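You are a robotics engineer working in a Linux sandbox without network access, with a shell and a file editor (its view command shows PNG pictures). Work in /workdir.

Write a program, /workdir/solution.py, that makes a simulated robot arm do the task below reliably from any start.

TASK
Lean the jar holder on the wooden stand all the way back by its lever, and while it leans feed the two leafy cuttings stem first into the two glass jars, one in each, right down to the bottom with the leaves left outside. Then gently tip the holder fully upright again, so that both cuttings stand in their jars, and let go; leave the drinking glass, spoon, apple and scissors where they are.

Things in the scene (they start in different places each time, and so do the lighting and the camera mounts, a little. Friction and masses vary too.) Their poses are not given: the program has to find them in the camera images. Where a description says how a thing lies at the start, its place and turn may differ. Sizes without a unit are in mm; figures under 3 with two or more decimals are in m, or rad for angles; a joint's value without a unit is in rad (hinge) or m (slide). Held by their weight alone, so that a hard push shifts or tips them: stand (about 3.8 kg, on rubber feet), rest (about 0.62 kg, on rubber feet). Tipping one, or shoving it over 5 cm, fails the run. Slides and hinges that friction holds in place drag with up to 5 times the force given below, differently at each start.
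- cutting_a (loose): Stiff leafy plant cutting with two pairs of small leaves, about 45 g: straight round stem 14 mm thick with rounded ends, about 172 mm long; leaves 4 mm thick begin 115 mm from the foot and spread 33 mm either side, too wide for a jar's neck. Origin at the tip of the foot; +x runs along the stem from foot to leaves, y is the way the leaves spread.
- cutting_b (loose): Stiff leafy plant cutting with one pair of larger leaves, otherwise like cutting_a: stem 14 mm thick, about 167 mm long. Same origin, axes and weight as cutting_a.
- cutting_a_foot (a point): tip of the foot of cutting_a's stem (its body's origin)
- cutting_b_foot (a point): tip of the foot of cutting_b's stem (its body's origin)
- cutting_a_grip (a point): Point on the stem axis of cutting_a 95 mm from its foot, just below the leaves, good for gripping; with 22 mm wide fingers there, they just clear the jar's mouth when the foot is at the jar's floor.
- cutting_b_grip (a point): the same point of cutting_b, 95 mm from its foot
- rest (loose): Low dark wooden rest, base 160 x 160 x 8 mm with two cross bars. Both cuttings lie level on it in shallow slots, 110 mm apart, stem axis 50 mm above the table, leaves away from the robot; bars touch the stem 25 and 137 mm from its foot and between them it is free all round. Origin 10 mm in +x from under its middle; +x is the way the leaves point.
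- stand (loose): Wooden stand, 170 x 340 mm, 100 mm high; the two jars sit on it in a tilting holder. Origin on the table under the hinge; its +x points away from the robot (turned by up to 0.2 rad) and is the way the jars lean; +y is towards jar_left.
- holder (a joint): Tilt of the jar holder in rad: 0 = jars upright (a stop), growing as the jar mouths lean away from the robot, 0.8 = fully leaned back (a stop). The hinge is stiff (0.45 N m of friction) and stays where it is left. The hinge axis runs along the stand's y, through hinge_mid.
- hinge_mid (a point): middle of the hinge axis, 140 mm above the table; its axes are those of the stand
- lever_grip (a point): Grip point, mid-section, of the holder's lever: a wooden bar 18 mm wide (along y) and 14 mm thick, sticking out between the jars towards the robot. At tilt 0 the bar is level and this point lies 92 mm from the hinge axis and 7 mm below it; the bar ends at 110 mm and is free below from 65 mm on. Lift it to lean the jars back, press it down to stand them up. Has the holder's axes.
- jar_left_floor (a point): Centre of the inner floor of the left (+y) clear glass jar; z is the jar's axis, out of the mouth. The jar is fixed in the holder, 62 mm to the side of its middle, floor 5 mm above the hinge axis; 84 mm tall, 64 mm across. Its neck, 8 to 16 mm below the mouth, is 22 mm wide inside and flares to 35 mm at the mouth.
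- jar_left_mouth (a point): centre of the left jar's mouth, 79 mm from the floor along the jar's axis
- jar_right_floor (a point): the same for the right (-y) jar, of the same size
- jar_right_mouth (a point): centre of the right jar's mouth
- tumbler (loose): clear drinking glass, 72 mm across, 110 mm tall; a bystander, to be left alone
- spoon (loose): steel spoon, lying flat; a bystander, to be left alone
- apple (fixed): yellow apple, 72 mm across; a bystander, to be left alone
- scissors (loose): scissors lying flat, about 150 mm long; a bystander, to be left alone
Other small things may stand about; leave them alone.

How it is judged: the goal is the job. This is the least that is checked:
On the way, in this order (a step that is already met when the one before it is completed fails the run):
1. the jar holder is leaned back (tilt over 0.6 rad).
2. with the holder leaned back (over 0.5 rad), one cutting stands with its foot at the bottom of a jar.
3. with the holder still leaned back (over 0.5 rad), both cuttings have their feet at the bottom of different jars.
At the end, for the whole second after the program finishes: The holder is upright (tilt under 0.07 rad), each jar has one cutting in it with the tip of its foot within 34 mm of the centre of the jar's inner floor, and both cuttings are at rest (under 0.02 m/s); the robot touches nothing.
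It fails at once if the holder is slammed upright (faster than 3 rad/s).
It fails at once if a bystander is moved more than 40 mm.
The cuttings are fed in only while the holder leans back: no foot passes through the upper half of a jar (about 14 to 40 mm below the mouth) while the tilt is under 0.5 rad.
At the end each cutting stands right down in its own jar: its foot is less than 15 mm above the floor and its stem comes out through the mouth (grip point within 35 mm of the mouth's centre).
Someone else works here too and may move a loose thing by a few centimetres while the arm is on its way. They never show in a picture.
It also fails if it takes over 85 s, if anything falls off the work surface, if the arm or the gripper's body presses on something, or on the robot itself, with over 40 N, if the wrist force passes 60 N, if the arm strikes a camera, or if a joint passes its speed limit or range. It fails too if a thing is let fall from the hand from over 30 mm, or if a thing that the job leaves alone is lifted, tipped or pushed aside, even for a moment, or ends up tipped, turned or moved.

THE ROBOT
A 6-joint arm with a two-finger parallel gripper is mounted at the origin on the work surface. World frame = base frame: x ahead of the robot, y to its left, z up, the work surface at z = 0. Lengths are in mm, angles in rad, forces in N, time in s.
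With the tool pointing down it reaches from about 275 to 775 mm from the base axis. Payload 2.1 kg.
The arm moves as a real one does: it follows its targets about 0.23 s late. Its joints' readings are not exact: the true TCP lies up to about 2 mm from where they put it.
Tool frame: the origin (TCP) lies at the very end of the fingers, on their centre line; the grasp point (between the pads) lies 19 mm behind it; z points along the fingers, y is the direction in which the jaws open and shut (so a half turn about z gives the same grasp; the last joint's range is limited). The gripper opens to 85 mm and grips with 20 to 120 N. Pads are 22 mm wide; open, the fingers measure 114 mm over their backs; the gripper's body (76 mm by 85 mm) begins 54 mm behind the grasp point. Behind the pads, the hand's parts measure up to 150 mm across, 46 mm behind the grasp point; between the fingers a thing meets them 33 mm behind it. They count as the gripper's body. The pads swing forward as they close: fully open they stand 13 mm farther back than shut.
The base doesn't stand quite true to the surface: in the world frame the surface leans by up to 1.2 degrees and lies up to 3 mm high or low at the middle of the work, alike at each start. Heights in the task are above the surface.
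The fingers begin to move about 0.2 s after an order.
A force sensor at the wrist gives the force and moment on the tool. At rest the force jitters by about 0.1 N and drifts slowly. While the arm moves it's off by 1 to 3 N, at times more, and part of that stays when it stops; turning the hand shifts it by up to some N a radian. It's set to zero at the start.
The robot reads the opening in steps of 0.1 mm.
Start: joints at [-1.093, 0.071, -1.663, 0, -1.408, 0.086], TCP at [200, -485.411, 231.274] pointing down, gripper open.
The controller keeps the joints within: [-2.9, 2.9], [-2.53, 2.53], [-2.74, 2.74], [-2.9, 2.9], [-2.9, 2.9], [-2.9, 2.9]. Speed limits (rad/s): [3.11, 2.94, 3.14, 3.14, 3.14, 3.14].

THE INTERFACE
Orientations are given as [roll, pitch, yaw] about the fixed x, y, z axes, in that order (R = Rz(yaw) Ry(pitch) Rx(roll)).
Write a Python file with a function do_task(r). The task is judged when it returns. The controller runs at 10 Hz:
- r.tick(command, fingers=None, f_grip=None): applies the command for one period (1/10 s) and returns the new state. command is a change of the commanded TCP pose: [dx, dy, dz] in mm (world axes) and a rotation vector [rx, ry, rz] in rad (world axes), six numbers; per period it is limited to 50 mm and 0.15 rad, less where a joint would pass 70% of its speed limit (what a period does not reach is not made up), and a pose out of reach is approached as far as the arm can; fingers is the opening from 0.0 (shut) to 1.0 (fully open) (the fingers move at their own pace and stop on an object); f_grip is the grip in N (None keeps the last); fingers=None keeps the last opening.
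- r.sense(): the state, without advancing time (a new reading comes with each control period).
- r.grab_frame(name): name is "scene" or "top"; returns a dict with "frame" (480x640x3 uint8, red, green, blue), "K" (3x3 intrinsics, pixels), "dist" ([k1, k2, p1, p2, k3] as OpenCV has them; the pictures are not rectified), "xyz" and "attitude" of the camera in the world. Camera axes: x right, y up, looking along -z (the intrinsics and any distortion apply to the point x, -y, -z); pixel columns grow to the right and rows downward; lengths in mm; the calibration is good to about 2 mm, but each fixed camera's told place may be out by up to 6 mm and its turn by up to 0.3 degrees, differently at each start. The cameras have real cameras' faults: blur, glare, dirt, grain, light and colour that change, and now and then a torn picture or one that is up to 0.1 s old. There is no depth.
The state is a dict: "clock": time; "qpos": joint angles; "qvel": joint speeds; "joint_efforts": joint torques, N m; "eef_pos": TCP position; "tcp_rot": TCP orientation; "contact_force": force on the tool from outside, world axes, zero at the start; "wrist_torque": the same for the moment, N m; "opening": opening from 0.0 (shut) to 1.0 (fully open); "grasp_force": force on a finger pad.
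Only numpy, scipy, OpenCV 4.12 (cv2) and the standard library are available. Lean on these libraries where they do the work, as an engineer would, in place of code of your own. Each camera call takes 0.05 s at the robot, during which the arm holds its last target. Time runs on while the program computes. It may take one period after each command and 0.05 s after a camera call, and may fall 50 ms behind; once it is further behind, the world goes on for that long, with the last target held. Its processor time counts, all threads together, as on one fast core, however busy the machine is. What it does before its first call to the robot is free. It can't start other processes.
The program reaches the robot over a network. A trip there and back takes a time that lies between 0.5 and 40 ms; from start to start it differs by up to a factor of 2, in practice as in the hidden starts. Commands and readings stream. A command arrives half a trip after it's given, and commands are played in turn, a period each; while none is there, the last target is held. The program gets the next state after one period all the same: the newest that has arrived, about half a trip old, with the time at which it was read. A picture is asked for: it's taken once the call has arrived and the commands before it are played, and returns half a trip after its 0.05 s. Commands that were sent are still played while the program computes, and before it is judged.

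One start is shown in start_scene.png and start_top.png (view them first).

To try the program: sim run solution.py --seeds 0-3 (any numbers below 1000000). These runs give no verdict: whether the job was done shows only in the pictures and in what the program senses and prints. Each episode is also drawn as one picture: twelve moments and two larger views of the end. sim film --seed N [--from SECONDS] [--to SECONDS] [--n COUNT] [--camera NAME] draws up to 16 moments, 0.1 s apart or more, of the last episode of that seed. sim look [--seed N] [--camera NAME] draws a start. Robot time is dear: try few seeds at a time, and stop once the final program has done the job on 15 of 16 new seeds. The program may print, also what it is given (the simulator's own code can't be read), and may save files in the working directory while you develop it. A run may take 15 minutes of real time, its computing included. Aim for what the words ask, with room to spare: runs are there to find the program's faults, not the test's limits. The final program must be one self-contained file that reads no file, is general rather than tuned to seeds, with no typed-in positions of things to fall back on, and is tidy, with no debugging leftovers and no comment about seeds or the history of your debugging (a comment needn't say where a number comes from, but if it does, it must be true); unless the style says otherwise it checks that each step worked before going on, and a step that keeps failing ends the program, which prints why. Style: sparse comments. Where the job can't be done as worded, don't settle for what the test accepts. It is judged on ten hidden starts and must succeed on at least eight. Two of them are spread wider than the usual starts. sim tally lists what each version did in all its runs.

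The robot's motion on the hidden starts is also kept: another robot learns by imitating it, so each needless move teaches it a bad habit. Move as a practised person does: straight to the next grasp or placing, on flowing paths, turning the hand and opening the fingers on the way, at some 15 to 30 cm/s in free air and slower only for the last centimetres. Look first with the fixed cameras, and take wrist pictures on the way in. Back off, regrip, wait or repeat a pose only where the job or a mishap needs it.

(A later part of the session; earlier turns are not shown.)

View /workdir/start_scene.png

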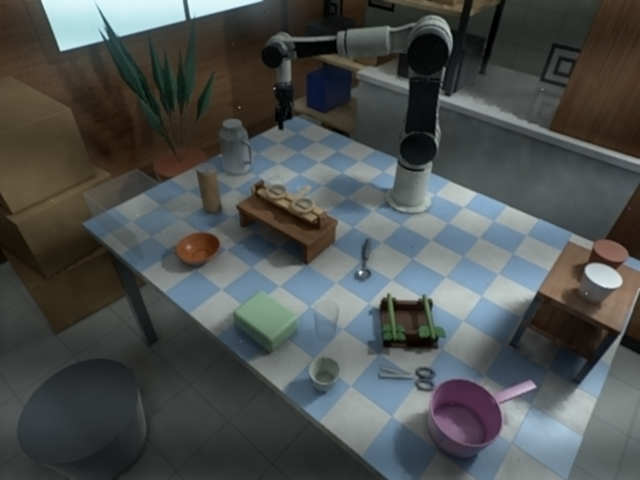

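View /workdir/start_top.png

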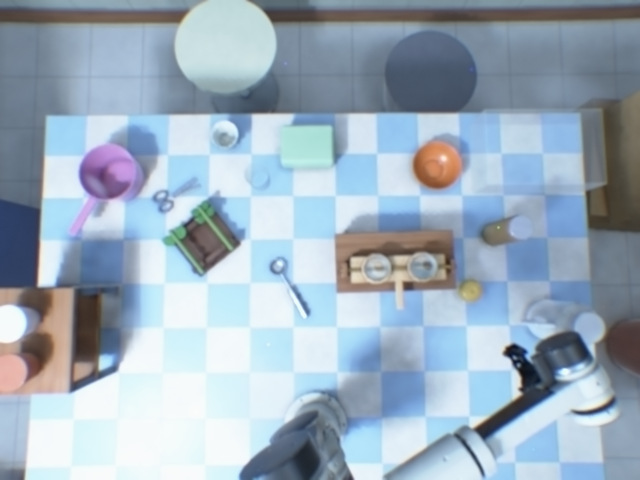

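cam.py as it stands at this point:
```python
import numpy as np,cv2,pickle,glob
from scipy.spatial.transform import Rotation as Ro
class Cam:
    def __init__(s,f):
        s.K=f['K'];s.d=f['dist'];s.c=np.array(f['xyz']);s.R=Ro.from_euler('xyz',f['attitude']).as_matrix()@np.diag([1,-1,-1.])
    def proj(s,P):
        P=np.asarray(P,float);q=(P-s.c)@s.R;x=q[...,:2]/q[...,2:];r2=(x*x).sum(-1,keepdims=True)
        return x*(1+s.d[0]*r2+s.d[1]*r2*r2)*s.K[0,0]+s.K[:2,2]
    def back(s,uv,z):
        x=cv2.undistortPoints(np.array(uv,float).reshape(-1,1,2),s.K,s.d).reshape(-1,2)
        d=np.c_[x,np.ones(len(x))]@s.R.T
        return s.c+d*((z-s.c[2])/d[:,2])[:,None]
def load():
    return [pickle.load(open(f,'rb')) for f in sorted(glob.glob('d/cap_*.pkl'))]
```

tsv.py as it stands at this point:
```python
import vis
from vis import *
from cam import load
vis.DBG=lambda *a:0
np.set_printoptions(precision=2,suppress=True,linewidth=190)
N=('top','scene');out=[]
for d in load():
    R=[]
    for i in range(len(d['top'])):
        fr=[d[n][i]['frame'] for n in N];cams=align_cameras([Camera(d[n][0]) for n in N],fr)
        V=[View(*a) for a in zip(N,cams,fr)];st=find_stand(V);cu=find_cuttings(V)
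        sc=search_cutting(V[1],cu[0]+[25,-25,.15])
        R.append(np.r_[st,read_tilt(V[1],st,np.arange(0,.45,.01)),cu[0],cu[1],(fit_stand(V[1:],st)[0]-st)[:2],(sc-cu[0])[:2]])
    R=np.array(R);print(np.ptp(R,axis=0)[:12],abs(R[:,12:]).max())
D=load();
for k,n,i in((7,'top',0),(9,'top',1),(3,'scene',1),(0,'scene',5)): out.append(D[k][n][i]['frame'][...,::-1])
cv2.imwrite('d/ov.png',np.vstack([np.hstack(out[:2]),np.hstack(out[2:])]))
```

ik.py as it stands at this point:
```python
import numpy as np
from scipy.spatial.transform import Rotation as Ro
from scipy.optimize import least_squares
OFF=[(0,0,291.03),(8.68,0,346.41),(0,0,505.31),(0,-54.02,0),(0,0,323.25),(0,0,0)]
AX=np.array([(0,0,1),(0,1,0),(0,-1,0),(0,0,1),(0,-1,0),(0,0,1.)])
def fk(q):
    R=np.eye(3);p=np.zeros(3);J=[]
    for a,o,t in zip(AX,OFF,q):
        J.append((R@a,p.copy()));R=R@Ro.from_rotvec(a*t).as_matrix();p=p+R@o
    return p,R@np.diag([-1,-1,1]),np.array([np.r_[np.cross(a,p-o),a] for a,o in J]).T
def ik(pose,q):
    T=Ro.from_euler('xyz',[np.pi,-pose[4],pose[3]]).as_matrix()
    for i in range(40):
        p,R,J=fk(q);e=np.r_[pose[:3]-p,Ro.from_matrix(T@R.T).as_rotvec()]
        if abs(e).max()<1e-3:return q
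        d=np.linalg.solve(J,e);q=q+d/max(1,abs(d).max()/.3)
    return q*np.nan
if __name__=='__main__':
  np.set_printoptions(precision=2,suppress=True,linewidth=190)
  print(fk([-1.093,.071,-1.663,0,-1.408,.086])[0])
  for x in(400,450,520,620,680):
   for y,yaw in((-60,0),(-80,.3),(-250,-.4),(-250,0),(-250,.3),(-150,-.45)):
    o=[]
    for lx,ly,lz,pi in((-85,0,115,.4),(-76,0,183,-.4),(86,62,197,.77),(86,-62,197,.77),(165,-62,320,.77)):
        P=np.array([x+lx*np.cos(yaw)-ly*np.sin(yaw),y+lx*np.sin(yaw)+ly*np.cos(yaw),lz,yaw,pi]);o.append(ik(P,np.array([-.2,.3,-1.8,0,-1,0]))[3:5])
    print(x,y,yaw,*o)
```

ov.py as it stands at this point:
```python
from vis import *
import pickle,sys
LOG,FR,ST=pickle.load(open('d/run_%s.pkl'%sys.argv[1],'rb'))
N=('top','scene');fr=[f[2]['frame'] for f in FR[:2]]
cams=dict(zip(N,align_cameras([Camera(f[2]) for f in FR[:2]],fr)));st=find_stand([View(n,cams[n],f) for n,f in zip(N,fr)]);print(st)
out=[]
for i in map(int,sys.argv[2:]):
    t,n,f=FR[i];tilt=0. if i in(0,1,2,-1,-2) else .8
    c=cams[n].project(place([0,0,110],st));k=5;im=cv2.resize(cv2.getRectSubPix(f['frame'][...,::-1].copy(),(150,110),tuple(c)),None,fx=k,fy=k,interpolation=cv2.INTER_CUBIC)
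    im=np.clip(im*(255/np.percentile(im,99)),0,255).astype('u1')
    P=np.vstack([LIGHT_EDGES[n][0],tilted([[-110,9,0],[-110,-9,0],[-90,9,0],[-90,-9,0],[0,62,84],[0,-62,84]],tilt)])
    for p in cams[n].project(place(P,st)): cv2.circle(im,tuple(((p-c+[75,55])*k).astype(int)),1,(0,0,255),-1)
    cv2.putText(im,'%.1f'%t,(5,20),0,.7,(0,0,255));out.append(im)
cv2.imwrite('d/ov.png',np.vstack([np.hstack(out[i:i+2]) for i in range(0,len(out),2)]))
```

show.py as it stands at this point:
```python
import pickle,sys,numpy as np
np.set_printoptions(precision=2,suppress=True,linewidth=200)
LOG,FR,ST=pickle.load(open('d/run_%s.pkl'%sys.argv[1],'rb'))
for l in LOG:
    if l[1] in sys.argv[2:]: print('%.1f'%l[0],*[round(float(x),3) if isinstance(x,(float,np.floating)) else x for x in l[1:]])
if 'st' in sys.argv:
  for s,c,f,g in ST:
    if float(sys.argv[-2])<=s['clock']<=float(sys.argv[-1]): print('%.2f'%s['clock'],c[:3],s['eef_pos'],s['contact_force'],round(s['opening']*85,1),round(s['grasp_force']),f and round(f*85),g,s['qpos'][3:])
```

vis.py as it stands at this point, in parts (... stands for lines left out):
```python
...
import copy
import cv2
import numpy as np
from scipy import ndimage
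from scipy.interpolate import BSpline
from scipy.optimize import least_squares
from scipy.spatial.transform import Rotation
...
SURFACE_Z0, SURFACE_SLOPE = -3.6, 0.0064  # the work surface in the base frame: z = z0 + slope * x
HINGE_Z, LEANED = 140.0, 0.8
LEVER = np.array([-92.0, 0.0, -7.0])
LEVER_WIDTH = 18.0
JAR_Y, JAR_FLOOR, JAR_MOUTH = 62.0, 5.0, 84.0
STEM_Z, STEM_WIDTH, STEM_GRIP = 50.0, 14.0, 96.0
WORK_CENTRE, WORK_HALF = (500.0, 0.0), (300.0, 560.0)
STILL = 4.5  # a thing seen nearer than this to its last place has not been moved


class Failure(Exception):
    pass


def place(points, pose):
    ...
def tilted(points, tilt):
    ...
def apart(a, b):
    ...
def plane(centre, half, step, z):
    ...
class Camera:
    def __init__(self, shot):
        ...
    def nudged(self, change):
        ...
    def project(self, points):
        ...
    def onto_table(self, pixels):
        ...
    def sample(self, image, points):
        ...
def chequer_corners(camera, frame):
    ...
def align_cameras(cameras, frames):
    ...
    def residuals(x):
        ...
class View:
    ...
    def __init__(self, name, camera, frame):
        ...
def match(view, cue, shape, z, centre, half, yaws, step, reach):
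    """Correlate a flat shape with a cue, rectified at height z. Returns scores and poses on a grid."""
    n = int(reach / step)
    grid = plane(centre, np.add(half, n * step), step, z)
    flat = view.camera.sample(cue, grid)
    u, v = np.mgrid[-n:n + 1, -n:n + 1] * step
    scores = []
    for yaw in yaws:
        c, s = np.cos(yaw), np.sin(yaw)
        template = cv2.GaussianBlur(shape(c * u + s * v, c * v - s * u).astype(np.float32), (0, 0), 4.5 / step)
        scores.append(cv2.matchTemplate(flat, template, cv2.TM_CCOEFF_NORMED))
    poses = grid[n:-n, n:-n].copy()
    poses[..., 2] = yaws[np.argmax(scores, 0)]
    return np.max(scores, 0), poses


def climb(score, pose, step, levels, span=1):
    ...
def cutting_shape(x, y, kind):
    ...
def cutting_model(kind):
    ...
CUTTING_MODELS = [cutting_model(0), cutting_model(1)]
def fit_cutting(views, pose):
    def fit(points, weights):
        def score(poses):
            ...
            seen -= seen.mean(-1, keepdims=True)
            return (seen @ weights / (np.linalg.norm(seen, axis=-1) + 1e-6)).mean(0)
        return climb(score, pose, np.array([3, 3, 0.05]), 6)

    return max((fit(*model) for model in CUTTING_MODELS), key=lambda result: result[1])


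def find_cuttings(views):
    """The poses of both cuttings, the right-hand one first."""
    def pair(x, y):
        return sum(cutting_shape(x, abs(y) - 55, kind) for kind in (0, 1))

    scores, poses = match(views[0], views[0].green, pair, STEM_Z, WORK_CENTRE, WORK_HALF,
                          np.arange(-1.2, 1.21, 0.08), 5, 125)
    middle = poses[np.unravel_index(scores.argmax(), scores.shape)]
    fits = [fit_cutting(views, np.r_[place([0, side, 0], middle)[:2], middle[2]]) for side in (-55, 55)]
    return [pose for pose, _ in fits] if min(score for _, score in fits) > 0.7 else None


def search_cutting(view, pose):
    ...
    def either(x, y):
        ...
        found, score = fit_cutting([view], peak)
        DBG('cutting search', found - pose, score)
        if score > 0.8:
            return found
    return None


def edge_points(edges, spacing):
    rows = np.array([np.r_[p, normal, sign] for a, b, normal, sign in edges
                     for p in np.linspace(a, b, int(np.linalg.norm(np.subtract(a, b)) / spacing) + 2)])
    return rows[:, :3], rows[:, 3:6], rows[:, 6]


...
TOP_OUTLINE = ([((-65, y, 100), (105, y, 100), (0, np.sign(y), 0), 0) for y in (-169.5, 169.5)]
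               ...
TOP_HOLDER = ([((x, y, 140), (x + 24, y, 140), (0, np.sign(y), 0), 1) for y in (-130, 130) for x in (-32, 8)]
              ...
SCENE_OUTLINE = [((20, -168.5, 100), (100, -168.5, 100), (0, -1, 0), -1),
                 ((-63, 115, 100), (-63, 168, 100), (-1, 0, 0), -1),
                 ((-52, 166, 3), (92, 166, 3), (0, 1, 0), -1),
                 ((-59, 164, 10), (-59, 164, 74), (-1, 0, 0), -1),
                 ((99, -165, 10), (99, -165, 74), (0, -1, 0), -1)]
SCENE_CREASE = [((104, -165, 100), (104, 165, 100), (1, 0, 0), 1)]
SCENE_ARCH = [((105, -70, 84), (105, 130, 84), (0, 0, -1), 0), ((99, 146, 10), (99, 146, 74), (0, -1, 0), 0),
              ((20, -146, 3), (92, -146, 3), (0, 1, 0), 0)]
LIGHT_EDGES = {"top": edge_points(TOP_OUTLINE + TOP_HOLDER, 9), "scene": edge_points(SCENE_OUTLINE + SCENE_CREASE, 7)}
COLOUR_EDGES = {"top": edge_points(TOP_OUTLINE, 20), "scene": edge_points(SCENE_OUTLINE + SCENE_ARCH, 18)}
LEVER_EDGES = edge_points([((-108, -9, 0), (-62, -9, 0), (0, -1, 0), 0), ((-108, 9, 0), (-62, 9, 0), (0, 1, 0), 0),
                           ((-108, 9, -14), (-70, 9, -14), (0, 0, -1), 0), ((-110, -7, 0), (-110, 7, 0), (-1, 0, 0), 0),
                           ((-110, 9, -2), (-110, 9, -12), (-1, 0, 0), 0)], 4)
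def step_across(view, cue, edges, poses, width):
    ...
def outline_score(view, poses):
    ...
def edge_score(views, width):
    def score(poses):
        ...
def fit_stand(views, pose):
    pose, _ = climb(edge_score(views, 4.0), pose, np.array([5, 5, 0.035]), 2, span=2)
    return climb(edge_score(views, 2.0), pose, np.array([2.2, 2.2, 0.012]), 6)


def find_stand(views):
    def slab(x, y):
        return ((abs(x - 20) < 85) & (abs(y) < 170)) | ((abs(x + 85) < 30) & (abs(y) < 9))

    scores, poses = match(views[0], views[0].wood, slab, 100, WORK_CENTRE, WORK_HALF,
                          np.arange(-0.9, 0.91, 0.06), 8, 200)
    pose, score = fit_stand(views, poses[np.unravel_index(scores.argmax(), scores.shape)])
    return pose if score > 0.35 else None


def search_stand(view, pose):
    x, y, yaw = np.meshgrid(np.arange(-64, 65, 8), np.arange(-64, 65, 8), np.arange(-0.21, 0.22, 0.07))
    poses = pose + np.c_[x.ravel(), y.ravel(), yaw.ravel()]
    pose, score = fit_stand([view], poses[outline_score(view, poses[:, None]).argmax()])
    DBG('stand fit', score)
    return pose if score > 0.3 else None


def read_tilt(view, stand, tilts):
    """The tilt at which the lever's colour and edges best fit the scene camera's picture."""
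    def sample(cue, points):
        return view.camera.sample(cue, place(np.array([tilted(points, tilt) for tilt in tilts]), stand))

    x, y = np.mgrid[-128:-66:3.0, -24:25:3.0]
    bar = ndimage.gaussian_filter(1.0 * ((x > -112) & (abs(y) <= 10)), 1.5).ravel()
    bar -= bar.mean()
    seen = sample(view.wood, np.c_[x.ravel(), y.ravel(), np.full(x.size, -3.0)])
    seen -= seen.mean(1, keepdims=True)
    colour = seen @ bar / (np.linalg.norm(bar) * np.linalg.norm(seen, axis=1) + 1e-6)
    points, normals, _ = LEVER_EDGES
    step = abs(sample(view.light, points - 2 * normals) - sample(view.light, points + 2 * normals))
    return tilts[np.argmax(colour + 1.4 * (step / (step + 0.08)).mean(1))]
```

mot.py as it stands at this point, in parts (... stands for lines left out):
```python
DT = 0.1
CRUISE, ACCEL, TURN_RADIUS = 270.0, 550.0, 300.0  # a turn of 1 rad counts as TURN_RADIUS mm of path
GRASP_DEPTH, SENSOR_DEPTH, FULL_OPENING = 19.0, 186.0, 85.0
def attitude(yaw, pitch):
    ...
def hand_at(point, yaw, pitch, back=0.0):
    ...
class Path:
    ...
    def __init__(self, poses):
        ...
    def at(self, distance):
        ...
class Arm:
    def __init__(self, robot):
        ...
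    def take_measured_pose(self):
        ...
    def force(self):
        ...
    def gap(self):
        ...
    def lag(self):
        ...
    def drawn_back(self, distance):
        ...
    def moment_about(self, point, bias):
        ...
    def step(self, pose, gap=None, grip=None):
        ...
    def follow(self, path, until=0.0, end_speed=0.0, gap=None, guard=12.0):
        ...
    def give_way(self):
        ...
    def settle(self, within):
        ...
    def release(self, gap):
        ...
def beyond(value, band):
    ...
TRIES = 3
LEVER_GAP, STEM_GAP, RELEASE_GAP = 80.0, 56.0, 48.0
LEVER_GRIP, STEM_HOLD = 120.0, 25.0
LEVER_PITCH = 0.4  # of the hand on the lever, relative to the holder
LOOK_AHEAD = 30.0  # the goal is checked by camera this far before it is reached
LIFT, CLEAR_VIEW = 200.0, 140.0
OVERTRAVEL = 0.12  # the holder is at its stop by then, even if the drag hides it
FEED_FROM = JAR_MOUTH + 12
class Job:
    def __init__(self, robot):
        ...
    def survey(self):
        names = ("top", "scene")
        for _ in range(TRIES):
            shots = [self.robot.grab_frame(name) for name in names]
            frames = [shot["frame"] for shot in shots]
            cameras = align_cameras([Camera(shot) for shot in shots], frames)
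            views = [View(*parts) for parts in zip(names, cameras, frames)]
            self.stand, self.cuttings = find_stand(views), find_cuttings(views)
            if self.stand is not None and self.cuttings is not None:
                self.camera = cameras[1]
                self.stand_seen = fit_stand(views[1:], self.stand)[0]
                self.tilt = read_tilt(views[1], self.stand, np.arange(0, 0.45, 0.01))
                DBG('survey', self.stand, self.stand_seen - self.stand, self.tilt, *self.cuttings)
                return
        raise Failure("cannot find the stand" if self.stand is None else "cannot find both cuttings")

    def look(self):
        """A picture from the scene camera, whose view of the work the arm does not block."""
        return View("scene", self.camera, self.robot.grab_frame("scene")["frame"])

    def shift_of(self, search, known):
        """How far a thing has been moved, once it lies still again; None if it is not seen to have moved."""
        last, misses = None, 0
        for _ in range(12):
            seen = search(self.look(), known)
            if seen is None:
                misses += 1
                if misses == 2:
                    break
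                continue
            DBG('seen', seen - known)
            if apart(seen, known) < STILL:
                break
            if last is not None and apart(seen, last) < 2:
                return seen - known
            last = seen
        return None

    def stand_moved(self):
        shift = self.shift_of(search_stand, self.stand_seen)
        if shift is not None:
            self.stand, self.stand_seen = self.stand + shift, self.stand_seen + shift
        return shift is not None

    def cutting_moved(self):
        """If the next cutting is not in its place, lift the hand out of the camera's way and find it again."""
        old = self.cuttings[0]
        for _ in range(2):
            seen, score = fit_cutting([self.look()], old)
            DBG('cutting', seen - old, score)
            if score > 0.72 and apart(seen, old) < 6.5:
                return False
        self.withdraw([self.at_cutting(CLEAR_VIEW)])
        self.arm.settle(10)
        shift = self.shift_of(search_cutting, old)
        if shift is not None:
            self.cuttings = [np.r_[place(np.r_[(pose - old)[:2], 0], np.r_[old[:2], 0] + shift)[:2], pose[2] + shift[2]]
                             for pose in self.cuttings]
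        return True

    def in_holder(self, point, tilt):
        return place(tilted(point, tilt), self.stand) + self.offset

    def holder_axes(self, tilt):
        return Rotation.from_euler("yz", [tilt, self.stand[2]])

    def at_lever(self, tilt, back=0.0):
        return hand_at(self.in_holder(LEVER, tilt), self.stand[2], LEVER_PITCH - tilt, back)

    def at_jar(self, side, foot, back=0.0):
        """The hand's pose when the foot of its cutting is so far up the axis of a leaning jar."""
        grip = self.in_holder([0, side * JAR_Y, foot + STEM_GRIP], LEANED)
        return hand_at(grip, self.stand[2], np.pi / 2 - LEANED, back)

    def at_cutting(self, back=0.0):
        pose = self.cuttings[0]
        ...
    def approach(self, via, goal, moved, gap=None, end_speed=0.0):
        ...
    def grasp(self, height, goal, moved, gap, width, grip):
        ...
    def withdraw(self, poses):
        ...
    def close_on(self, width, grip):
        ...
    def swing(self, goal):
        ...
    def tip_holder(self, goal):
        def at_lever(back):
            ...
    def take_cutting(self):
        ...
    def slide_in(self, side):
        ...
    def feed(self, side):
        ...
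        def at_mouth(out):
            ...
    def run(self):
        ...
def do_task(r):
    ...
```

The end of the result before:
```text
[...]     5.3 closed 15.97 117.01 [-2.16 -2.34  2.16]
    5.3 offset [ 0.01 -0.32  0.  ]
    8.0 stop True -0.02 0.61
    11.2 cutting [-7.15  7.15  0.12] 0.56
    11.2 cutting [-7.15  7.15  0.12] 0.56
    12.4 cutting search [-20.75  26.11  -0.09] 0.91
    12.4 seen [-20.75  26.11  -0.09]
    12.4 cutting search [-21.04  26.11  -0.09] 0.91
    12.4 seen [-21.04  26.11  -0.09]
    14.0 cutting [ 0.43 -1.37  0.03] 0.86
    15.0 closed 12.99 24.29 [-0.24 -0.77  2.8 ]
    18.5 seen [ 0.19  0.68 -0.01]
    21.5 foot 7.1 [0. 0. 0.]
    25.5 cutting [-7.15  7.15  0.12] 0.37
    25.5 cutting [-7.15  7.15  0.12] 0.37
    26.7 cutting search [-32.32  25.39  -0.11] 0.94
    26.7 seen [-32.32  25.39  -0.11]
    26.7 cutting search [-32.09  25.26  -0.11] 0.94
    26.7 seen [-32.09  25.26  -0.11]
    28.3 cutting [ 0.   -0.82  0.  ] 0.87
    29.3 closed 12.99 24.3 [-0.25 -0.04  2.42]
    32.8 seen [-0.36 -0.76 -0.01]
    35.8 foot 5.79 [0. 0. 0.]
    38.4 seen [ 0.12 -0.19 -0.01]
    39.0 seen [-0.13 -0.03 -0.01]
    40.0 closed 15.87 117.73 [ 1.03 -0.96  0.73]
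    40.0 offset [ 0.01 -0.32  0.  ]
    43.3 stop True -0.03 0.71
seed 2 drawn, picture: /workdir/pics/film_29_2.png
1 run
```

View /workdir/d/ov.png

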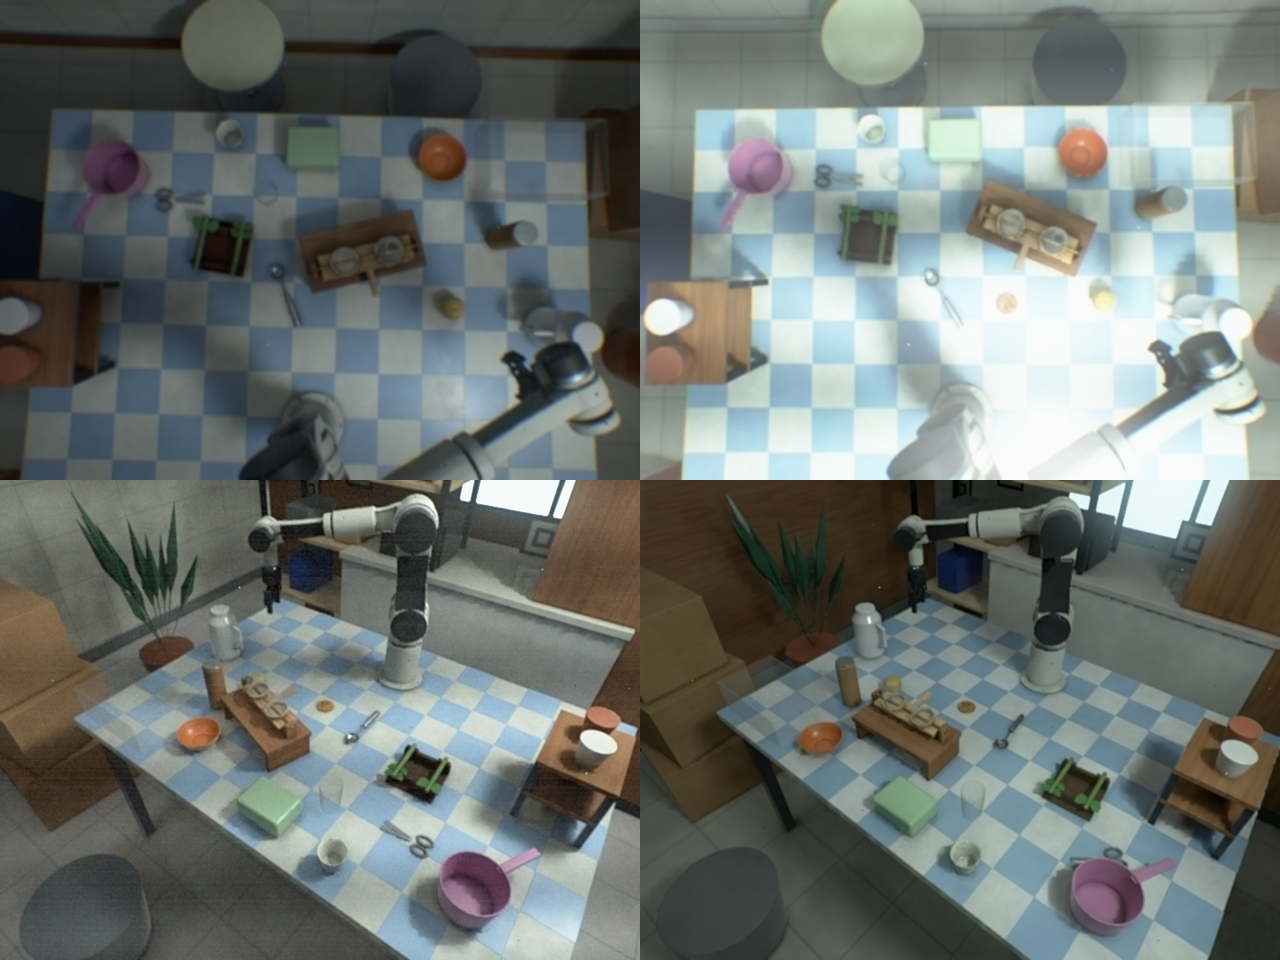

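```bash
cd /workdir; python3 - <<'E'
s=open('vis.py').read()
def rep(a,b):
    global s
    assert a in s,a
    s=s.replace(a,b)
a=s.index('def find_cuttings');b=s.index('def edge_points')
s=s[:a]+'''def find_cuttings(views, count, around, half, turn):
    """The poses of the one or two cuttings on the rest, the right-hand one first, searched for about a pose."""
    slots = (-55, 55) if count == 2 else (0,)

    def shape(x, y):
        return sum(cutting_shape(x, y - slot, kind) for slot in slots for kind in (0, 1))

    yaws = around[2] + np.arange(-turn, turn + 0.01, 0.08)
    middle = match(views[0], views[0].green, shape, STEM_Z, around, half, yaws, 5, 125)
    fits = [fit_cutting(views, np.r_[place([0, slot, 0], middle)[:2], middle[2]]) for slot in slots]
    DBG('cuttings', *[score for _, score in fits])
    return [pose for pose, _ in fits] if min(score for _, score in fits) > 0.72 else None


'''+s[b:]
rep('''rectified at height z. Returns scores and poses on a grid."""''','''rectified at height z, and return its best pose."""''')
rep('''    poses = grid[n:-n, n:-n].copy()
    poses[..., 2] = yaws[np.argmax(scores, 0)]
    return np.max(scores, 0), poses
''','''    k, i, j = np.unravel_index(np.argmax(scores), np.shape(scores))
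    return np.r_[grid[i + n, j + n, :2], yaws[k]]
''')
rep('''    scores, poses = match(views[0], views[0].wood, slab, 100, WORK_CENTRE, WORK_HALF,
                          np.arange(-0.9, 0.91, 0.06), 8, 200)
    pose, score = fit_stand(views, poses[np.unravel_index(scores.argmax(), scores.shape)])
''','''    guess = match(views[0], views[0].wood, slab, 100, WORK_CENTRE, WORK_HALF, np.arange(-0.9, 0.91, 0.06), 8, 200)
    pose, score = fit_stand(views, guess)
''')
rep('''STILL = 4.5  # a thing seen nearer than this to its last place has not been moved
''','')
open('vis.py','w').write(s)
s=open('mot.py').read()
rep("self.stand, self.cuttings = find_stand(views), find_cuttings(views)","self.stand = find_stand(views)\n            self.cuttings = find_cuttings(views, 2, (*WORK_CENTRE, 0.0), WORK_HALF, 1.2)")
a=s.index('    def shift_of');b=s.index('    def in_holder')
s=s[:a]+'''    def stand_moved(self):
        """Follow the stand once two pictures in a row show it lying still in a new place."""
        last = None
        for _ in range(8):
            seen = search_stand(self.look(), self.stand_seen)
            if seen is None:
                continue
            DBG('seen', seen - self.stand_seen)
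            if apart(seen, self.stand_seen) < 4.5:
                return False
            if last is not None and apart(seen, last) < 2.5:
                self.stand, self.stand_seen = self.stand + seen - self.stand_seen, seen
                return True
            last = seen
        return False

    def cutting_moved(self):
        """If the next cutting is not in its place, lift the hand out of the camera's way and find it again."""
        for _ in range(2):
            seen, score = fit_cutting([self.look()], self.cuttings[0])
            DBG('cutting', seen - self.cuttings[0], score)
            if score > 0.72 and apart(seen, self.cuttings[0]) < 6.5:
                return False
        self.withdraw([self.at_cutting(CLEAR_VIEW)])
        self.arm.settle(10)
        for _ in range(TRIES):
            found = find_cuttings([self.look()], len(self.cuttings), np.mean(self.cuttings, 0), (100, 100), 0.48)
            if found is not None:
                self.cuttings = found
                break
        return True

'''+s[b:]
open('mot.py','w').write(s)
E
cat > tsv.py <<'E'
import vis
from vis import *
from cam import load
SC=[];vis.DBG=lambda *a:SC.append(min(a[1:]))
np.set_printoptions(precision=2,suppress=True,linewidth=190)
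N=('top','scene');rng=np.random.default_rng(1)
for d in load():
    fr=[d[n][0]['frame'] for n in N];cams=align_cameras([Camera(d[n][0]) for n in N],fr)
    V=[View(*a) for a in zip(N,cams,fr)];cu=find_cuttings(V,2,(*WORK_CENTRE,0.),WORK_HALF,1.2)
    print(find_stand(V),max(abs(np.array(find_cuttings(V[1:],2,np.mean(cu,0)+rng.uniform(-1,1,3)*[50,50,.3],(100,100),.48))-cu).max() for i in range(4)))
print(min(SC))
E
python3 tsv.py
cat > clr.py <<'E'
src=open('vis.py').read()+open('mot.py').read();DBG=lambda *a:0;exec(src)
import ik
np.set_printoptions(precision=2,suppress=True,linewidth=190)
class Fake:
    def __init__(s):
        s.c=np.array([200,-485.4,231.3]);s.R=attitude(-1.18,0);s.p=s.p1=s.c.copy();s.Q=s.Q1=s.R;s.o=s.t=1.;s.w=0;s.L=[];s.job=None
    def sense(s): return dict(eef_pos=s.p.copy(),tcp_rot=s.Q.as_euler('xyz'),contact_force=np.zeros(3),wrist_torque=np.zeros(3),opening=s.o,grasp_force=20*(s.o*85<=s.w+.1))
    def tick(s,c,f=None,g=None):
        s.c=s.c+c[:3];s.R=Rotation.from_rotvec(c[3:])*s.R;a=.46
        s.p=s.p+a*(s.p1-s.p);s.p=s.p1+(s.p-s.p1)*.5;s.p1=s.p1+a*(s.c-s.p1)
        s.Q=Rotation.from_rotvec(.73*(s.Q1*s.Q.inv()).as_rotvec())*s.Q;s.Q1=Rotation.from_rotvec(a*(s.R*s.Q1.inv()).as_rotvec())*s.Q1
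        if f is not None:s.t=max(f,s.w/85)
        s.o+=np.clip(s.t-s.o,-.17,.17);s.L.append((s.p.copy(),s.Q,s.o*85,s.ph,s.job.tilt,np.linalg.norm(c[:3]),np.linalg.norm(c[3:])));return s.sense()
def box(x,y,z): return np.array(np.meshgrid(*[np.linspace(a,b,max(2,int((b-a)/8)+1)) for a,b in(x,y,z)])).reshape(3,-1).T
def dbox(P,x,y,z): lo,hi=np.array([x,y,z]).T;return np.linalg.norm(np.maximum(0,np.maximum(lo-P,P-hi)),axis=1).min()
rng=np.random.default_rng(0);W={}
for n in range(40):
    st=np.r_[rng.uniform(410,660),rng.uniform(-290,-50),rng.uniform(-.5,.4)];re=np.r_[rng.uniform(380,640),rng.uniform(max(110,st[1]+310),430),rng.uniform(-.65,.65)]
    F=Fake()
    class J(Job):
        def survey(s): s.stand=st;s.tilt=rng.uniform(0,.2);s.cuttings=[np.r_[place([0,k,0],re)[:2],re[2]] for k in(-55,55)]
        def stand_moved(s):return False
        cutting_moved=stand_moved
        def tip_holder(s,g):F.ph='lever%d'%(g==0);F.w=17;Job.tip_holder(s,g)
        def swing(s,g):F.ph='x';r=Job.swing(s,g);F.ph='out';return r
        def take_cutting(s):F.ph='take%d'%(2-len(s.cuttings));F.w=13;Job.take_cutting(s)
        def feed(s,k):F.ph='feed%d'%(k>0);Job.feed(s,k)
        def slide_in(s,k):F.ph='x';r=Job.slide_in(s,k);return r
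    F.job=J(F);F.job.run();q=np.array([-1.093,.071,-1.663,0,-1.408,.086]);vm=0
    for p,Q,g,ph,t,d,w in F.L:
        e=Q.as_euler('xyz');q2=ik.ik(np.r_[p,e[2],-e[1]],q);vm=max(vm,abs(q2-q).max()/.31) if not np.isnan(q2).any() else 9;q=q2 if vm<9 else q
        if ph=='x' or ph=='out':continue
        P=[box((-11,11),(s*g/2-14*(s<0),s*g/2+14*(s>0)),(-55,-13*(g/85)**2)) for s in(-1,1)]+[box((-20,20),(-45-g*.35,45+g*.35),(-90,-55)),box((-38,38),(-43,43),(-200,-73))]
        if ph[:4]=='feed':P+=[box((-96,76),(-7,7),(-26,-12)),box((19,76),(-40,40),(-21,-17))]
        P=Q.apply(np.vstack(P))+p;S=Rotation.from_euler('z',-st[2]).apply(P-place([0,0,0],st));H=Rotation.from_euler('y',-t).apply(S-[0,0,140])
        D=dict(lever=dbox(H,(-110,0),(-9,9),(-14,0)),slab=dbox(S,(-65,105),(-170,170),(0,100)),post=dbox(S,(-25,25),(-155,155),(0,158)))
        for k in(-62,62):
            r=np.hypot(H[:,0],H[:,1]-k);D['jar%d'%k]=min(np.hypot(np.maximum(0,r-a),np.maximum(0,np.maximum(H[:,2]-b,-H[:,2]))).min() for a,b in((33,62),(21,84)))
        if ph in('take1','feed1','lever1'):D['cutR']=dbox(H,(-7,45),(-102,-22),(112,180))
        if ph=='lever1':D['cutL']=dbox(H,(-7,45),(22,102),(112,180))
        for k,v in D.items():W[ph,k]=min(W.get((ph,k),999),v)
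    W['z','speed']=max(W.get(('z','speed'),0),vm);W['z','rot']=max(W.get(('z','rot'),0),max(l[6] for l in F.L))
for k in sorted(W):
    if W[k]<35:print(k,round(W[k],2))
E
python3 clr.py
```

```text
[ 600.33 -171.32    0.03] 1.3220633868602363
[ 617.31 -101.      0.22] 0.7787356027387204
[576.17 -85.11  -0.1 ] 0.6341290968297244
[ 564.05 -211.     -0.33] 1.1869954884160165
[ 594.96 -206.69   -0.21] 0.7667967213814677
[ 453.39 -225.69    0.06] 1.6174443821744262
[ 573.97 -210.64   -0.07] 0.42595561583681274
[ 493.13 -136.55    0.27] 0.5010417157911888
[ 487.36 -161.93    0.04] 0.3795133143879639
[ 538.04 -191.28   -0.4 ] 1.263046369224753
[ 509.05 -241.17    0.04] 2.052362618975792
[ 530.19 -193.07   -0.01] 0.8715726598774154
0.907294190250988
('feed0', 'jar-62') 22.85
('feed0', 'slab') 16.79
('feed1', 'jar62') 23.17
('lever0', 'lever') 0.0
('lever0', 'slab') 22.79
('lever1', 'cutL') 5.46
('lever1', 'cutR') 29.98
('lever1', 'jar62') 0.0
('lever1', 'lever') 0.0
('take0', 'jar62') 32.97
('take0', 'lever') 18.41
('take0', 'slab') 1.8
('take1', 'cutR') 4.9
('take1', 'jar-62') 0.0
('z', 'rot') 0.09
('z', 'speed') 0.58
```

```bash
cd /workdir; sed -i "s/def slide_in(s,k):F.ph='x';r=Job.slide_in(s,k);return r/def slide_in(s,k):F.ph='x';s.arm.follow(Path([s.arm.pose,s.at_jar(k,5)]));s.arm.settle(1);return True\n        def close_on(s,*a):F.ph='x';return Job.close_on(s,*a)/; s/st\[1\]+310/st[1]+360/" clr.py; python3 clr.py
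cat vis.py mot.py devtail.py > dev.py; sim run dev.py --seeds 20-23 | grep -v ' fit '
```

```text
('feed0', 'jar-62') 22.98
('feed1', 'jar62') 22.33
('lever0', 'lever') 27.28
('lever1', 'cutL') 0.16
('lever1', 'cutR') 29.58
('lever1', 'jar62') 5.59
('lever1', 'lever') 27.26
('take0', 'jar62') 34.69
('take0', 'lever') 18.41
('take1', 'cutR') 0.0
('take1', 'jar-62') 5.59
('z', 'rot') 0.09
('z', 'speed') 0.58
seed 20: ran (41.9 s, 0.29 s of it while the program computed)
  peaks (forces smoothed over 0.04 s; joint_speed as a share of its limit): {'wrist_N': 23.37, 'joint_speed': 0.34}; upsets: ['stand was moved 26 mm at 2.8 s']
  printed:
    key 429924
    0.0 cuttings 0.92 0.95
    0.0 survey [ 533.68 -106.32   -0.  ] [-0.79 -0.68 -0.  ] 0.0 [469.49 283.61   0.32] [435.38 387.8    0.3 ]
    3.2 seen [-21.32  15.48  -0.  ]
    3.2 seen [-21.32  15.48  -0.  ]
    4.2 seen [0. 0. 0.]
    5.3 closed 15.87 116.78 [-13.11   2.32  19.08]
    5.3 offset [0. 0. 0.]
    8.8 stop True -0.06 0.96
    11.7 cutting [0.65 0.39 0.  ] 0.9
    12.4 cutting [1.31 0.16 0.01] 0.85
    13.3 closed 12.99 24.3 [-0.01 -0.08  2.22]
    16.3 seen [0.32 0.32 0.  ]
    19.4 foot 5.89 [0. 0. 0.]
    23.1 cutting [0.23 0.16 0.01] 0.95
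    23.8 cutting [ 0.39 -0.39  0.03] 0.9
    24.7 closed 12.99 24.3 [-0.17 -0.01  2.35]
    27.7 seen [0. 0. 0.]
    30.9 foot 4.79 [0. 0. 0.]
    33.5 seen [ 0.16 -0.79  0.  ]
    34.2 seen [-0.21 -0.62  0.  ]
    35.5 closed 15.97 117.45 [1.77 2.51 2.8 ]
    35.5 offset [0.01 1.21 0.  ]
    39.1 stop True -0.04 1.04
seed 21: ran (40.38 s, 0.33 s of it while the program computed)
  peaks (forces smoothed over 0.04 s; joint_speed as a share of its limit): {'wrist_N': 23.22, 'joint_speed': 0.48}
  printed:
    key 457073
    0.0 cuttings 0.91 0.95
    0.0 survey [ 567.   -165.21    0.06] [1.64 1.1  0.  ] 0.02 [470.2  195.01  -0.65] [537.94 281.5   -0.66]
    3.2 seen [-0.  0.  0.]
    3.8 seen [0. 0. 0.]
    4.8 closed 15.97 116.88 [-8.28  0.89  7.57]
    4.8 offset [-0.    0.07  0.  ]
    7.8 stop True -0.02 1.11
    10.8 cutting [-1.21  0.16  0.01] 0.89
    11.5 cutting [-1.39  0.26  0.01] 0.87
    12.4 closed 12.99 24.3 [-0.41  0.29  2.97]
    15.6 seen [ 0.62  0.   -0.  ]
    18.7 foot 3.69 [0. 0. 0.]
    22.3 cutting [ 0.   -0.39  0.02] 0.93
    23.0 cutting [-0.39  0.    0.01] 0.9
    24.0 closed 12.99 24.3 [0.19 0.53 2.4 ]
    27.0 seen [ 1.56 -0.96 -0.  ]
    30.1 foot 4.35 [0. 0. 0.]
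    32.7 seen [ 1.29 -0.77 -0.  ]
    33.3 seen [ 0.99  0.1  -0.  ]
    34.3 closed 15.87 117.36 [1.41 2.51 1.64]
    34.3 offset [-0.01  0.15  0.  ]
    37.6 stop True -0.02 1.16
seed 22: ran (41.78 s, 0.28 s of it while the program computed)
  peaks (forces smoothed over 0.04 s; joint_speed as a share of its limit): {'wrist_N': 37.21, 'joint_speed': 0.29}
  printed:
    key 426015
    0.0 cuttings 0.96 0.93
    0.0 survey [ 513.21 -154.62    0.43] [2.48 2.   0.01] 0.01 [533.43 320.     0.48] [483.3  417.81   0.48]
    3.2 seen [ 0.   -0.17 -0.  ]
    3.9 seen [-0.17 -0.17 -0.  ]
    5.3 closed 15.97 116.96 [-5.97 -1.72 10.45]
    5.3 offset [ 0.9  -1.95  0.  ]
    8.5 stop True -0.04 1.09
    11.7 cutting [ 0.43  0.59 -0.  ] 0.96
    12.4 cutting [0.88 1.11 0.  ] 0.9
    13.4 closed 12.99 24.3 [-0.35  0.29  2.28]
    16.4 seen [0.17 0.7  0.  ]
    19.5 foot 4.67 [0. 0. 0.]
    23.3 cutting [ 0.49  0.92 -0.  ] 0.93
    23.9 cutting [ 1.37  1.13 -0.01] 0.86
    24.9 closed 12.99 24.31 [0.31 0.13 2.11]
    27.9 seen [ 0.19  0.8  -0.  ]
    31.0 foot 4.6 [0. 0. 0.]
    33.6 seen [ 0.08  0.87 -0.  ]
    34.3 seen [ 5.19  5.29 -0.05]
    34.3 seen [ 5.    5.17 -0.05]
    36.1 closed 15.44 117.2 [-0.98 -0.13  7.8 ]
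    36.1 offset [ 1.93 -4.55  0.  ]
    39.0 stop True 0.01 1.33
seed 23: ran (42.53 s, 0.33 s of it while the program computed)
  peaks (forces smoothed over 0.04 s; joint_speed as a share of its limit): {'wrist_N': 17.97, 'joint_speed': 0.36}; upsets: ['stand was moved 27 mm at 3.0 s']
  printed:
    key 437913
    0.0 cuttings 0.95 0.92
    0.0 survey [ 653.85 -144.91    0.13] [2.19 2.   0.01] 0.15 [443.07 278.61  -0.33] [478.34 382.7   -0.32]
    3.4 seen [20.52 16.82  0.  ]
    3.4 seen [21.2  17.16  0.01]
    4.5 seen [-0.37 -0.09 -0.  ]
    5.5 closed 15.66 117.06 [-4.43 -4.82  4.76]
    5.5 offset [ 0.02 -0.15  0.  ]
    8.6 stop True -0.06 0.63
    11.7 cutting [ 0.23 -0.16  0.02] 0.93
    12.4 cutting [ 0.59  1.31 -0.02] 0.87
    13.4 closed 12.99 24.3 [-0.67  0.15  2.06]
    16.9 seen [2.16 0.66 0.01]
    20.0 foot 4.79 [0. 0. 0.]
    23.9 cutting [ 0.23 -0.69  0.03] 0.87
    24.6 cutting [-0.23 -0.39  0.03] 0.84
    25.6 closed 12.99 24.3 [-0.21  0.15  2.32]
    28.9 seen [3.   2.93 0.03]
    32.0 foot 4.68 [0. 0. 0.]
    34.6 seen [2.32 0.73 0.01]
    35.3 seen [2.61 0.68 0.01]
    36.2 closed 15.97 118.42 [ 1.43 -2.21  0.71]
    36.2 offset [ 0.02 -0.15  0.  ]
    39.7 stop True -0.04 0.66
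seed 20 drawn, picture: /workdir/pics/film_33_20.png
seed 21 drawn, picture: /workdir/pics/film_33_21.png
seed 22 drawn, picture: /workdir/pics/film_33_22.png
seed 23 drawn, picture: /workdir/pics/film_33_23.png
4 run
```

```bash
cd /workdir; sed -i '1a import vis;vis.DBG=lambda *a:0' ov.py; python3 -c "
import pickle;print([(i,round(f[0],1)) for i,f in enumerate(pickle.load(open('d/run_426015.pkl','rb'))[1])])"; python3 ov.py 426015 0 1 10 11; python3 show.py 426015 'stand fit'
```

View /workdir/d/ov.png

```text
[(0, 0), (1, 0), (2, 3.2), (3, 3.9), (4, 11.7), (5, 12.4), (6, 16.4), (7, 23.3), (8, 23.9), (9, 27.9), (10, 33.6), (11, 34.3), (12, 34.3), (13, 40.3), (14, 40.3)]
[ 5.13214272e+02 -1.54620928e+02  4.31564800e-01]
3.2 stand fit 0.591
3.9 stand fit 0.586
16.4 stand fit 0.587
27.9 stand fit 0.584
33.6 stand fit 0.574
34.3 stand fit 0.564
34.3 stand fit 0.566
```

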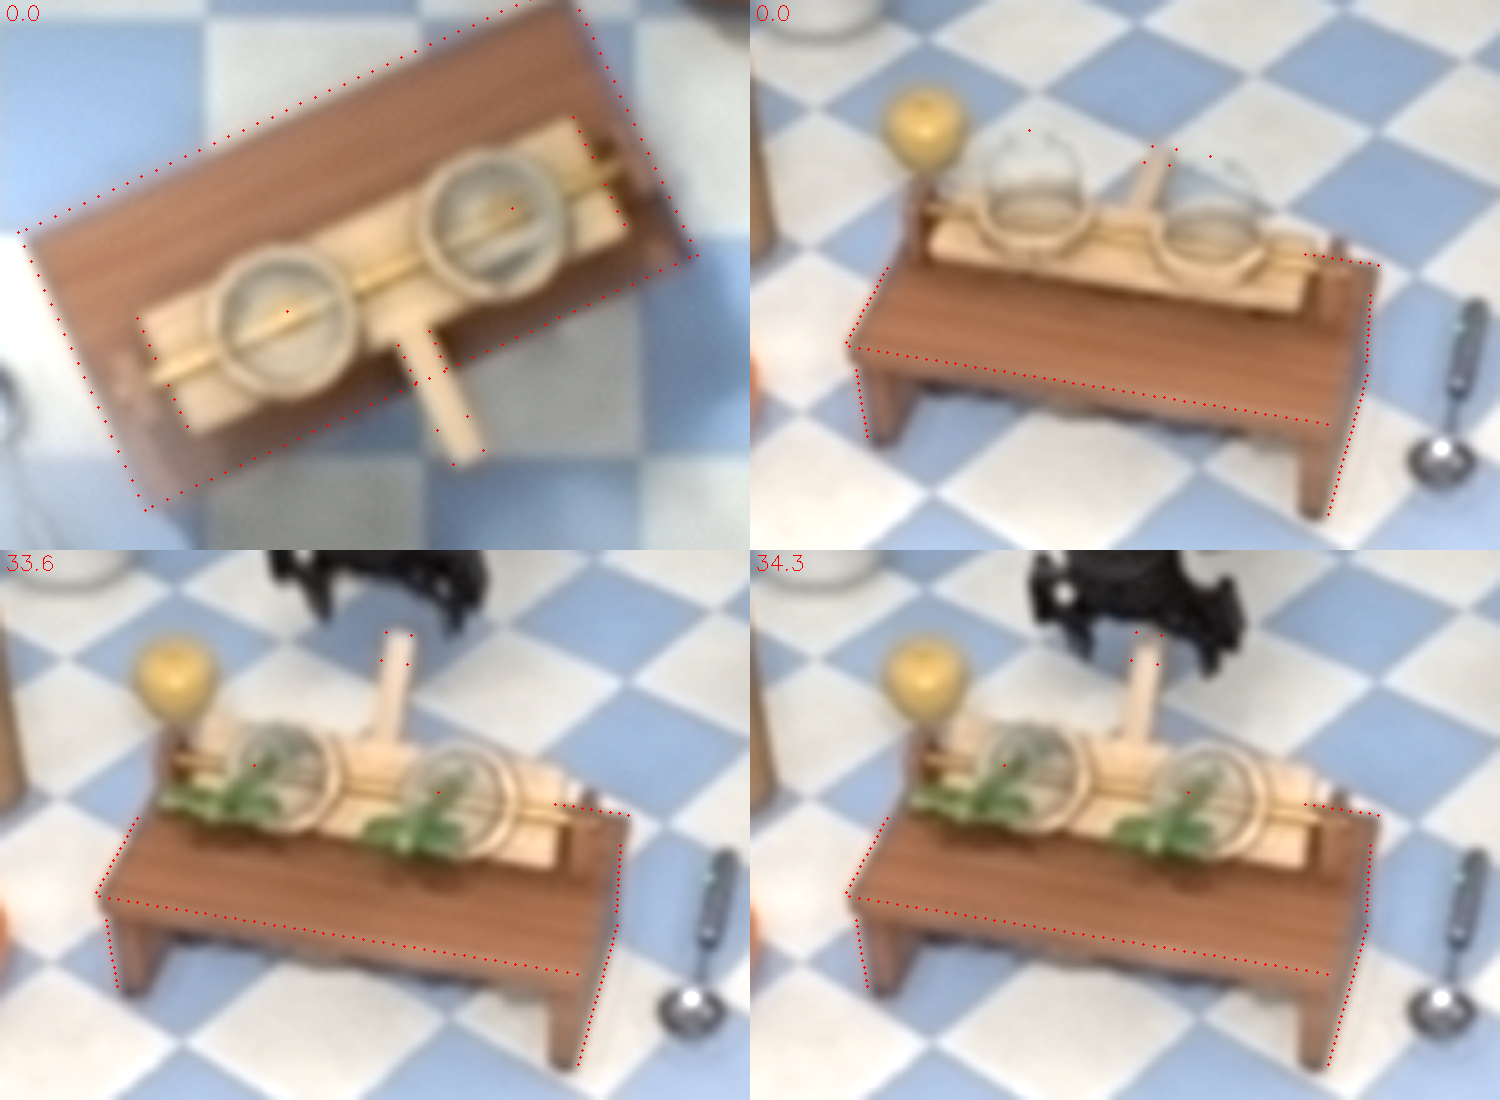

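```bash
cd /workdir; cp vis.py vis_old.py; python3 - <<'E'
s=open('vis.py').read()
a=s.index('def search_stand');b=s.index('def read_tilt')
s=s[:a]+'''def search_stand(view, pose):
    """The stand's new pose if one well away from the old fits clearly better, or else None."""
    x, y, yaw = np.meshgrid(np.arange(-64, 65, 8), np.arange(-64, 65, 8), 0.07 * np.arange(-3, 4))
    moves = np.c_[x.ravel(), y.ravel(), yaw.ravel()]
    scores = outline_score(view, (pose + moves)[:, None])
    guesses = {scores.argmax(), np.where(moves[:, 2] == 0, scores, -1).argmax()}
    found, score = max((fit_stand([view], pose + moves[k]) for k in guesses),
                       key=lambda fit: fit[1] - 0.4 * abs(fit[0][2] - pose[2]))
    stay = climb(edge_score([view], 2.0), pose, np.array([1.5, 1.5, 0.008]), 2)[1]
    DBG('stand', found - pose, score, stay)
    return found if score > max(0.3, stay + 0.04) and apart(found, pose) > 6 else None


'''+s[b:]
s=s.replace("np.array([5, 5, 0.035]), 2, span=2)","np.array([4, 4, 0.025]), 2, span=2)")
open('vis.py','w').write(s)
s=open('mot.py').read()
a=s.index('    def stand_moved');b=s.index('    def cutting_moved')
s=s[:a]+'''    def stand_moved(self):
        """Follow the stand once two pictures in a row show it lying still in a new place."""
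        last = None
        for _ in range(8):
            seen = search_stand(self.look(), self.stand_seen)
            if seen is None:
                return False
            if last is not None and apart(seen, last) < 3:
                seen = (seen + last) / 2
                self.stand, self.stand_seen = self.stand + seen - self.stand_seen, seen
                return True
            last = seen
        raise Failure("the stand does not stay still")

'''+s[b:]
open('mot.py','w').write(s)
E
cat > ts2.py <<'E'
import vis,vis_old,pickle,glob,time
from vis import *
L=[];vis.DBG=lambda *a:L.append(a);vis_old.DBG=lambda *a:0
np.set_printoptions(precision=2,suppress=True,linewidth=190)
N=('top','scene');rng=np.random.default_rng(0);T=[]
for f in sorted(glob.glob('d/run_*')):
    LOG,FR,ST=pickle.load(open(f,'rb'));fr=[f[2]['frame'] for f in FR[:2]]
    cams=dict(zip(N,align_cameras([Camera(f[2]) for f in FR[:2]],fr)));V=lambda i:View(FR[i][1],cams[FR[i][1]],FR[i][2]['frame'])
    s0=find_stand([V(0),V(1)]);bias=fit_stand([V(1)],s0)[0]-s0;st=find_stand([V(-2)])+fit_stand([V(0)],s0)[0]*-1+s0+bias
    fp=0;miss=0;E=[];EO=[];mg=[]
    for i in range(2,len(FR)):
        if FR[i][1]!='scene' or FR[i][0]<9:continue
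        v=V(i);t=time.time();fp+=search_stand(v,st) is not None;T.append(time.time()-t);mg.append(L[-1][2]-L[-1][3])
        for k in range(3):
            a=rng.uniform(0,6.3);p=st+np.r_[rng.uniform(12,45)*np.array([np.cos(a),np.sin(a)]),rng.normal()*.03];r=search_stand(v,p)
            if r is None:miss+=1
            else:E.append(apart(r,st))
            r=vis_old.search_stand(v,p);EO.append(apart(r,st) if r is not None else 99)
    print(f,'bias',bias,'fp',fp,round(max(mg),2),'miss',miss,'err',np.percentile(E,[50,90,100]),'old',np.percentile(EO,[50,90,100]))
print(np.median(T),max(T))
E
OMP_NUM_THREADS=1 python3 ts2.py
```

```text
d/run_415850.pkl bias [0.1  0.29 0.  ] fp 0 0.0 miss 0 err [0.42 0.89 1.26] old [0.39 1.13 1.48]
d/run_426015.pkl bias [2.48 1.9  0.01] fp 0 0.01 miss 0 err [4.19 4.64 6.94] old [4.2  4.58 6.91]
d/run_426703.pkl bias [ 0.19  0.   -0.01] fp 0 0.0 miss 0 err [1.48 1.69 1.72] old [1.49 1.66 1.7 ]
d/run_427255.pkl bias [ 0.17  0.49 -0.  ] fp 0 0.0 miss 0 err [0.46 0.93 1.55] old [0.32 0.95 1.44]
d/run_428853.pkl bias [ 1.23  1.04 -0.  ] fp 0 0.0 miss 0 err [1.93 2.24 2.46] old [1.92 2.32 2.46]
d/run_429924.pkl bias [-1.29 -0.51 -0.  ] fp 0 0.0 miss 0 err [0.69 0.96 1.21] old [0.73 0.94 1.17]
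d/run_430791.pkl bias [ 0.29  0.8  -0.01] fp 0 0.0 miss 0 err [1.1  1.38 1.49] old [1.14 1.44 1.48]
d/run_431042.pkl bias [ 0.36  0.48 -0.  ] fp 0 0.0 miss 0 err [1.75 1.86 2.03] old [1.73 1.98 2.1 ]
d/run_434677.pkl bias [0.17 0.   0.  ] fp 0 0.0 miss 0 err [0.94 1.59 2.88] old [0.87 1.35 3.18]
d/run_437913.pkl bias [2.42 1.04 0.01] fp 0 0.01 miss 0 err [2.44 3.08 3.98] old [2.46 3.05 4.1 ]
d/run_445671.pkl bias [0.68 0.6  0.  ] fp 0 0.0 miss 0 err [1.04 1.26 1.29] old [1.11 1.24 1.41]
d/run_447577.pkl bias [-0.77  0.22 -0.01] fp 0 0.0 miss 0 err [0.28 0.44 0.7 ] old [0.37 0.51 0.6 ]
d/run_457073.pkl bias [ 2.08  1.68 -0.  ] fp 0 0.0 miss 0 err [0.58 1.56 1.69] old [0.6  1.62 1.88]
d/run_457544.pkl bias [1.81 1.52 0.  ] fp 0 0.0 miss 0 err [1.56 1.81 2.1 ] old [1.64 1.87 2.08]
0.03374934196472168 0.058202266693115234
```

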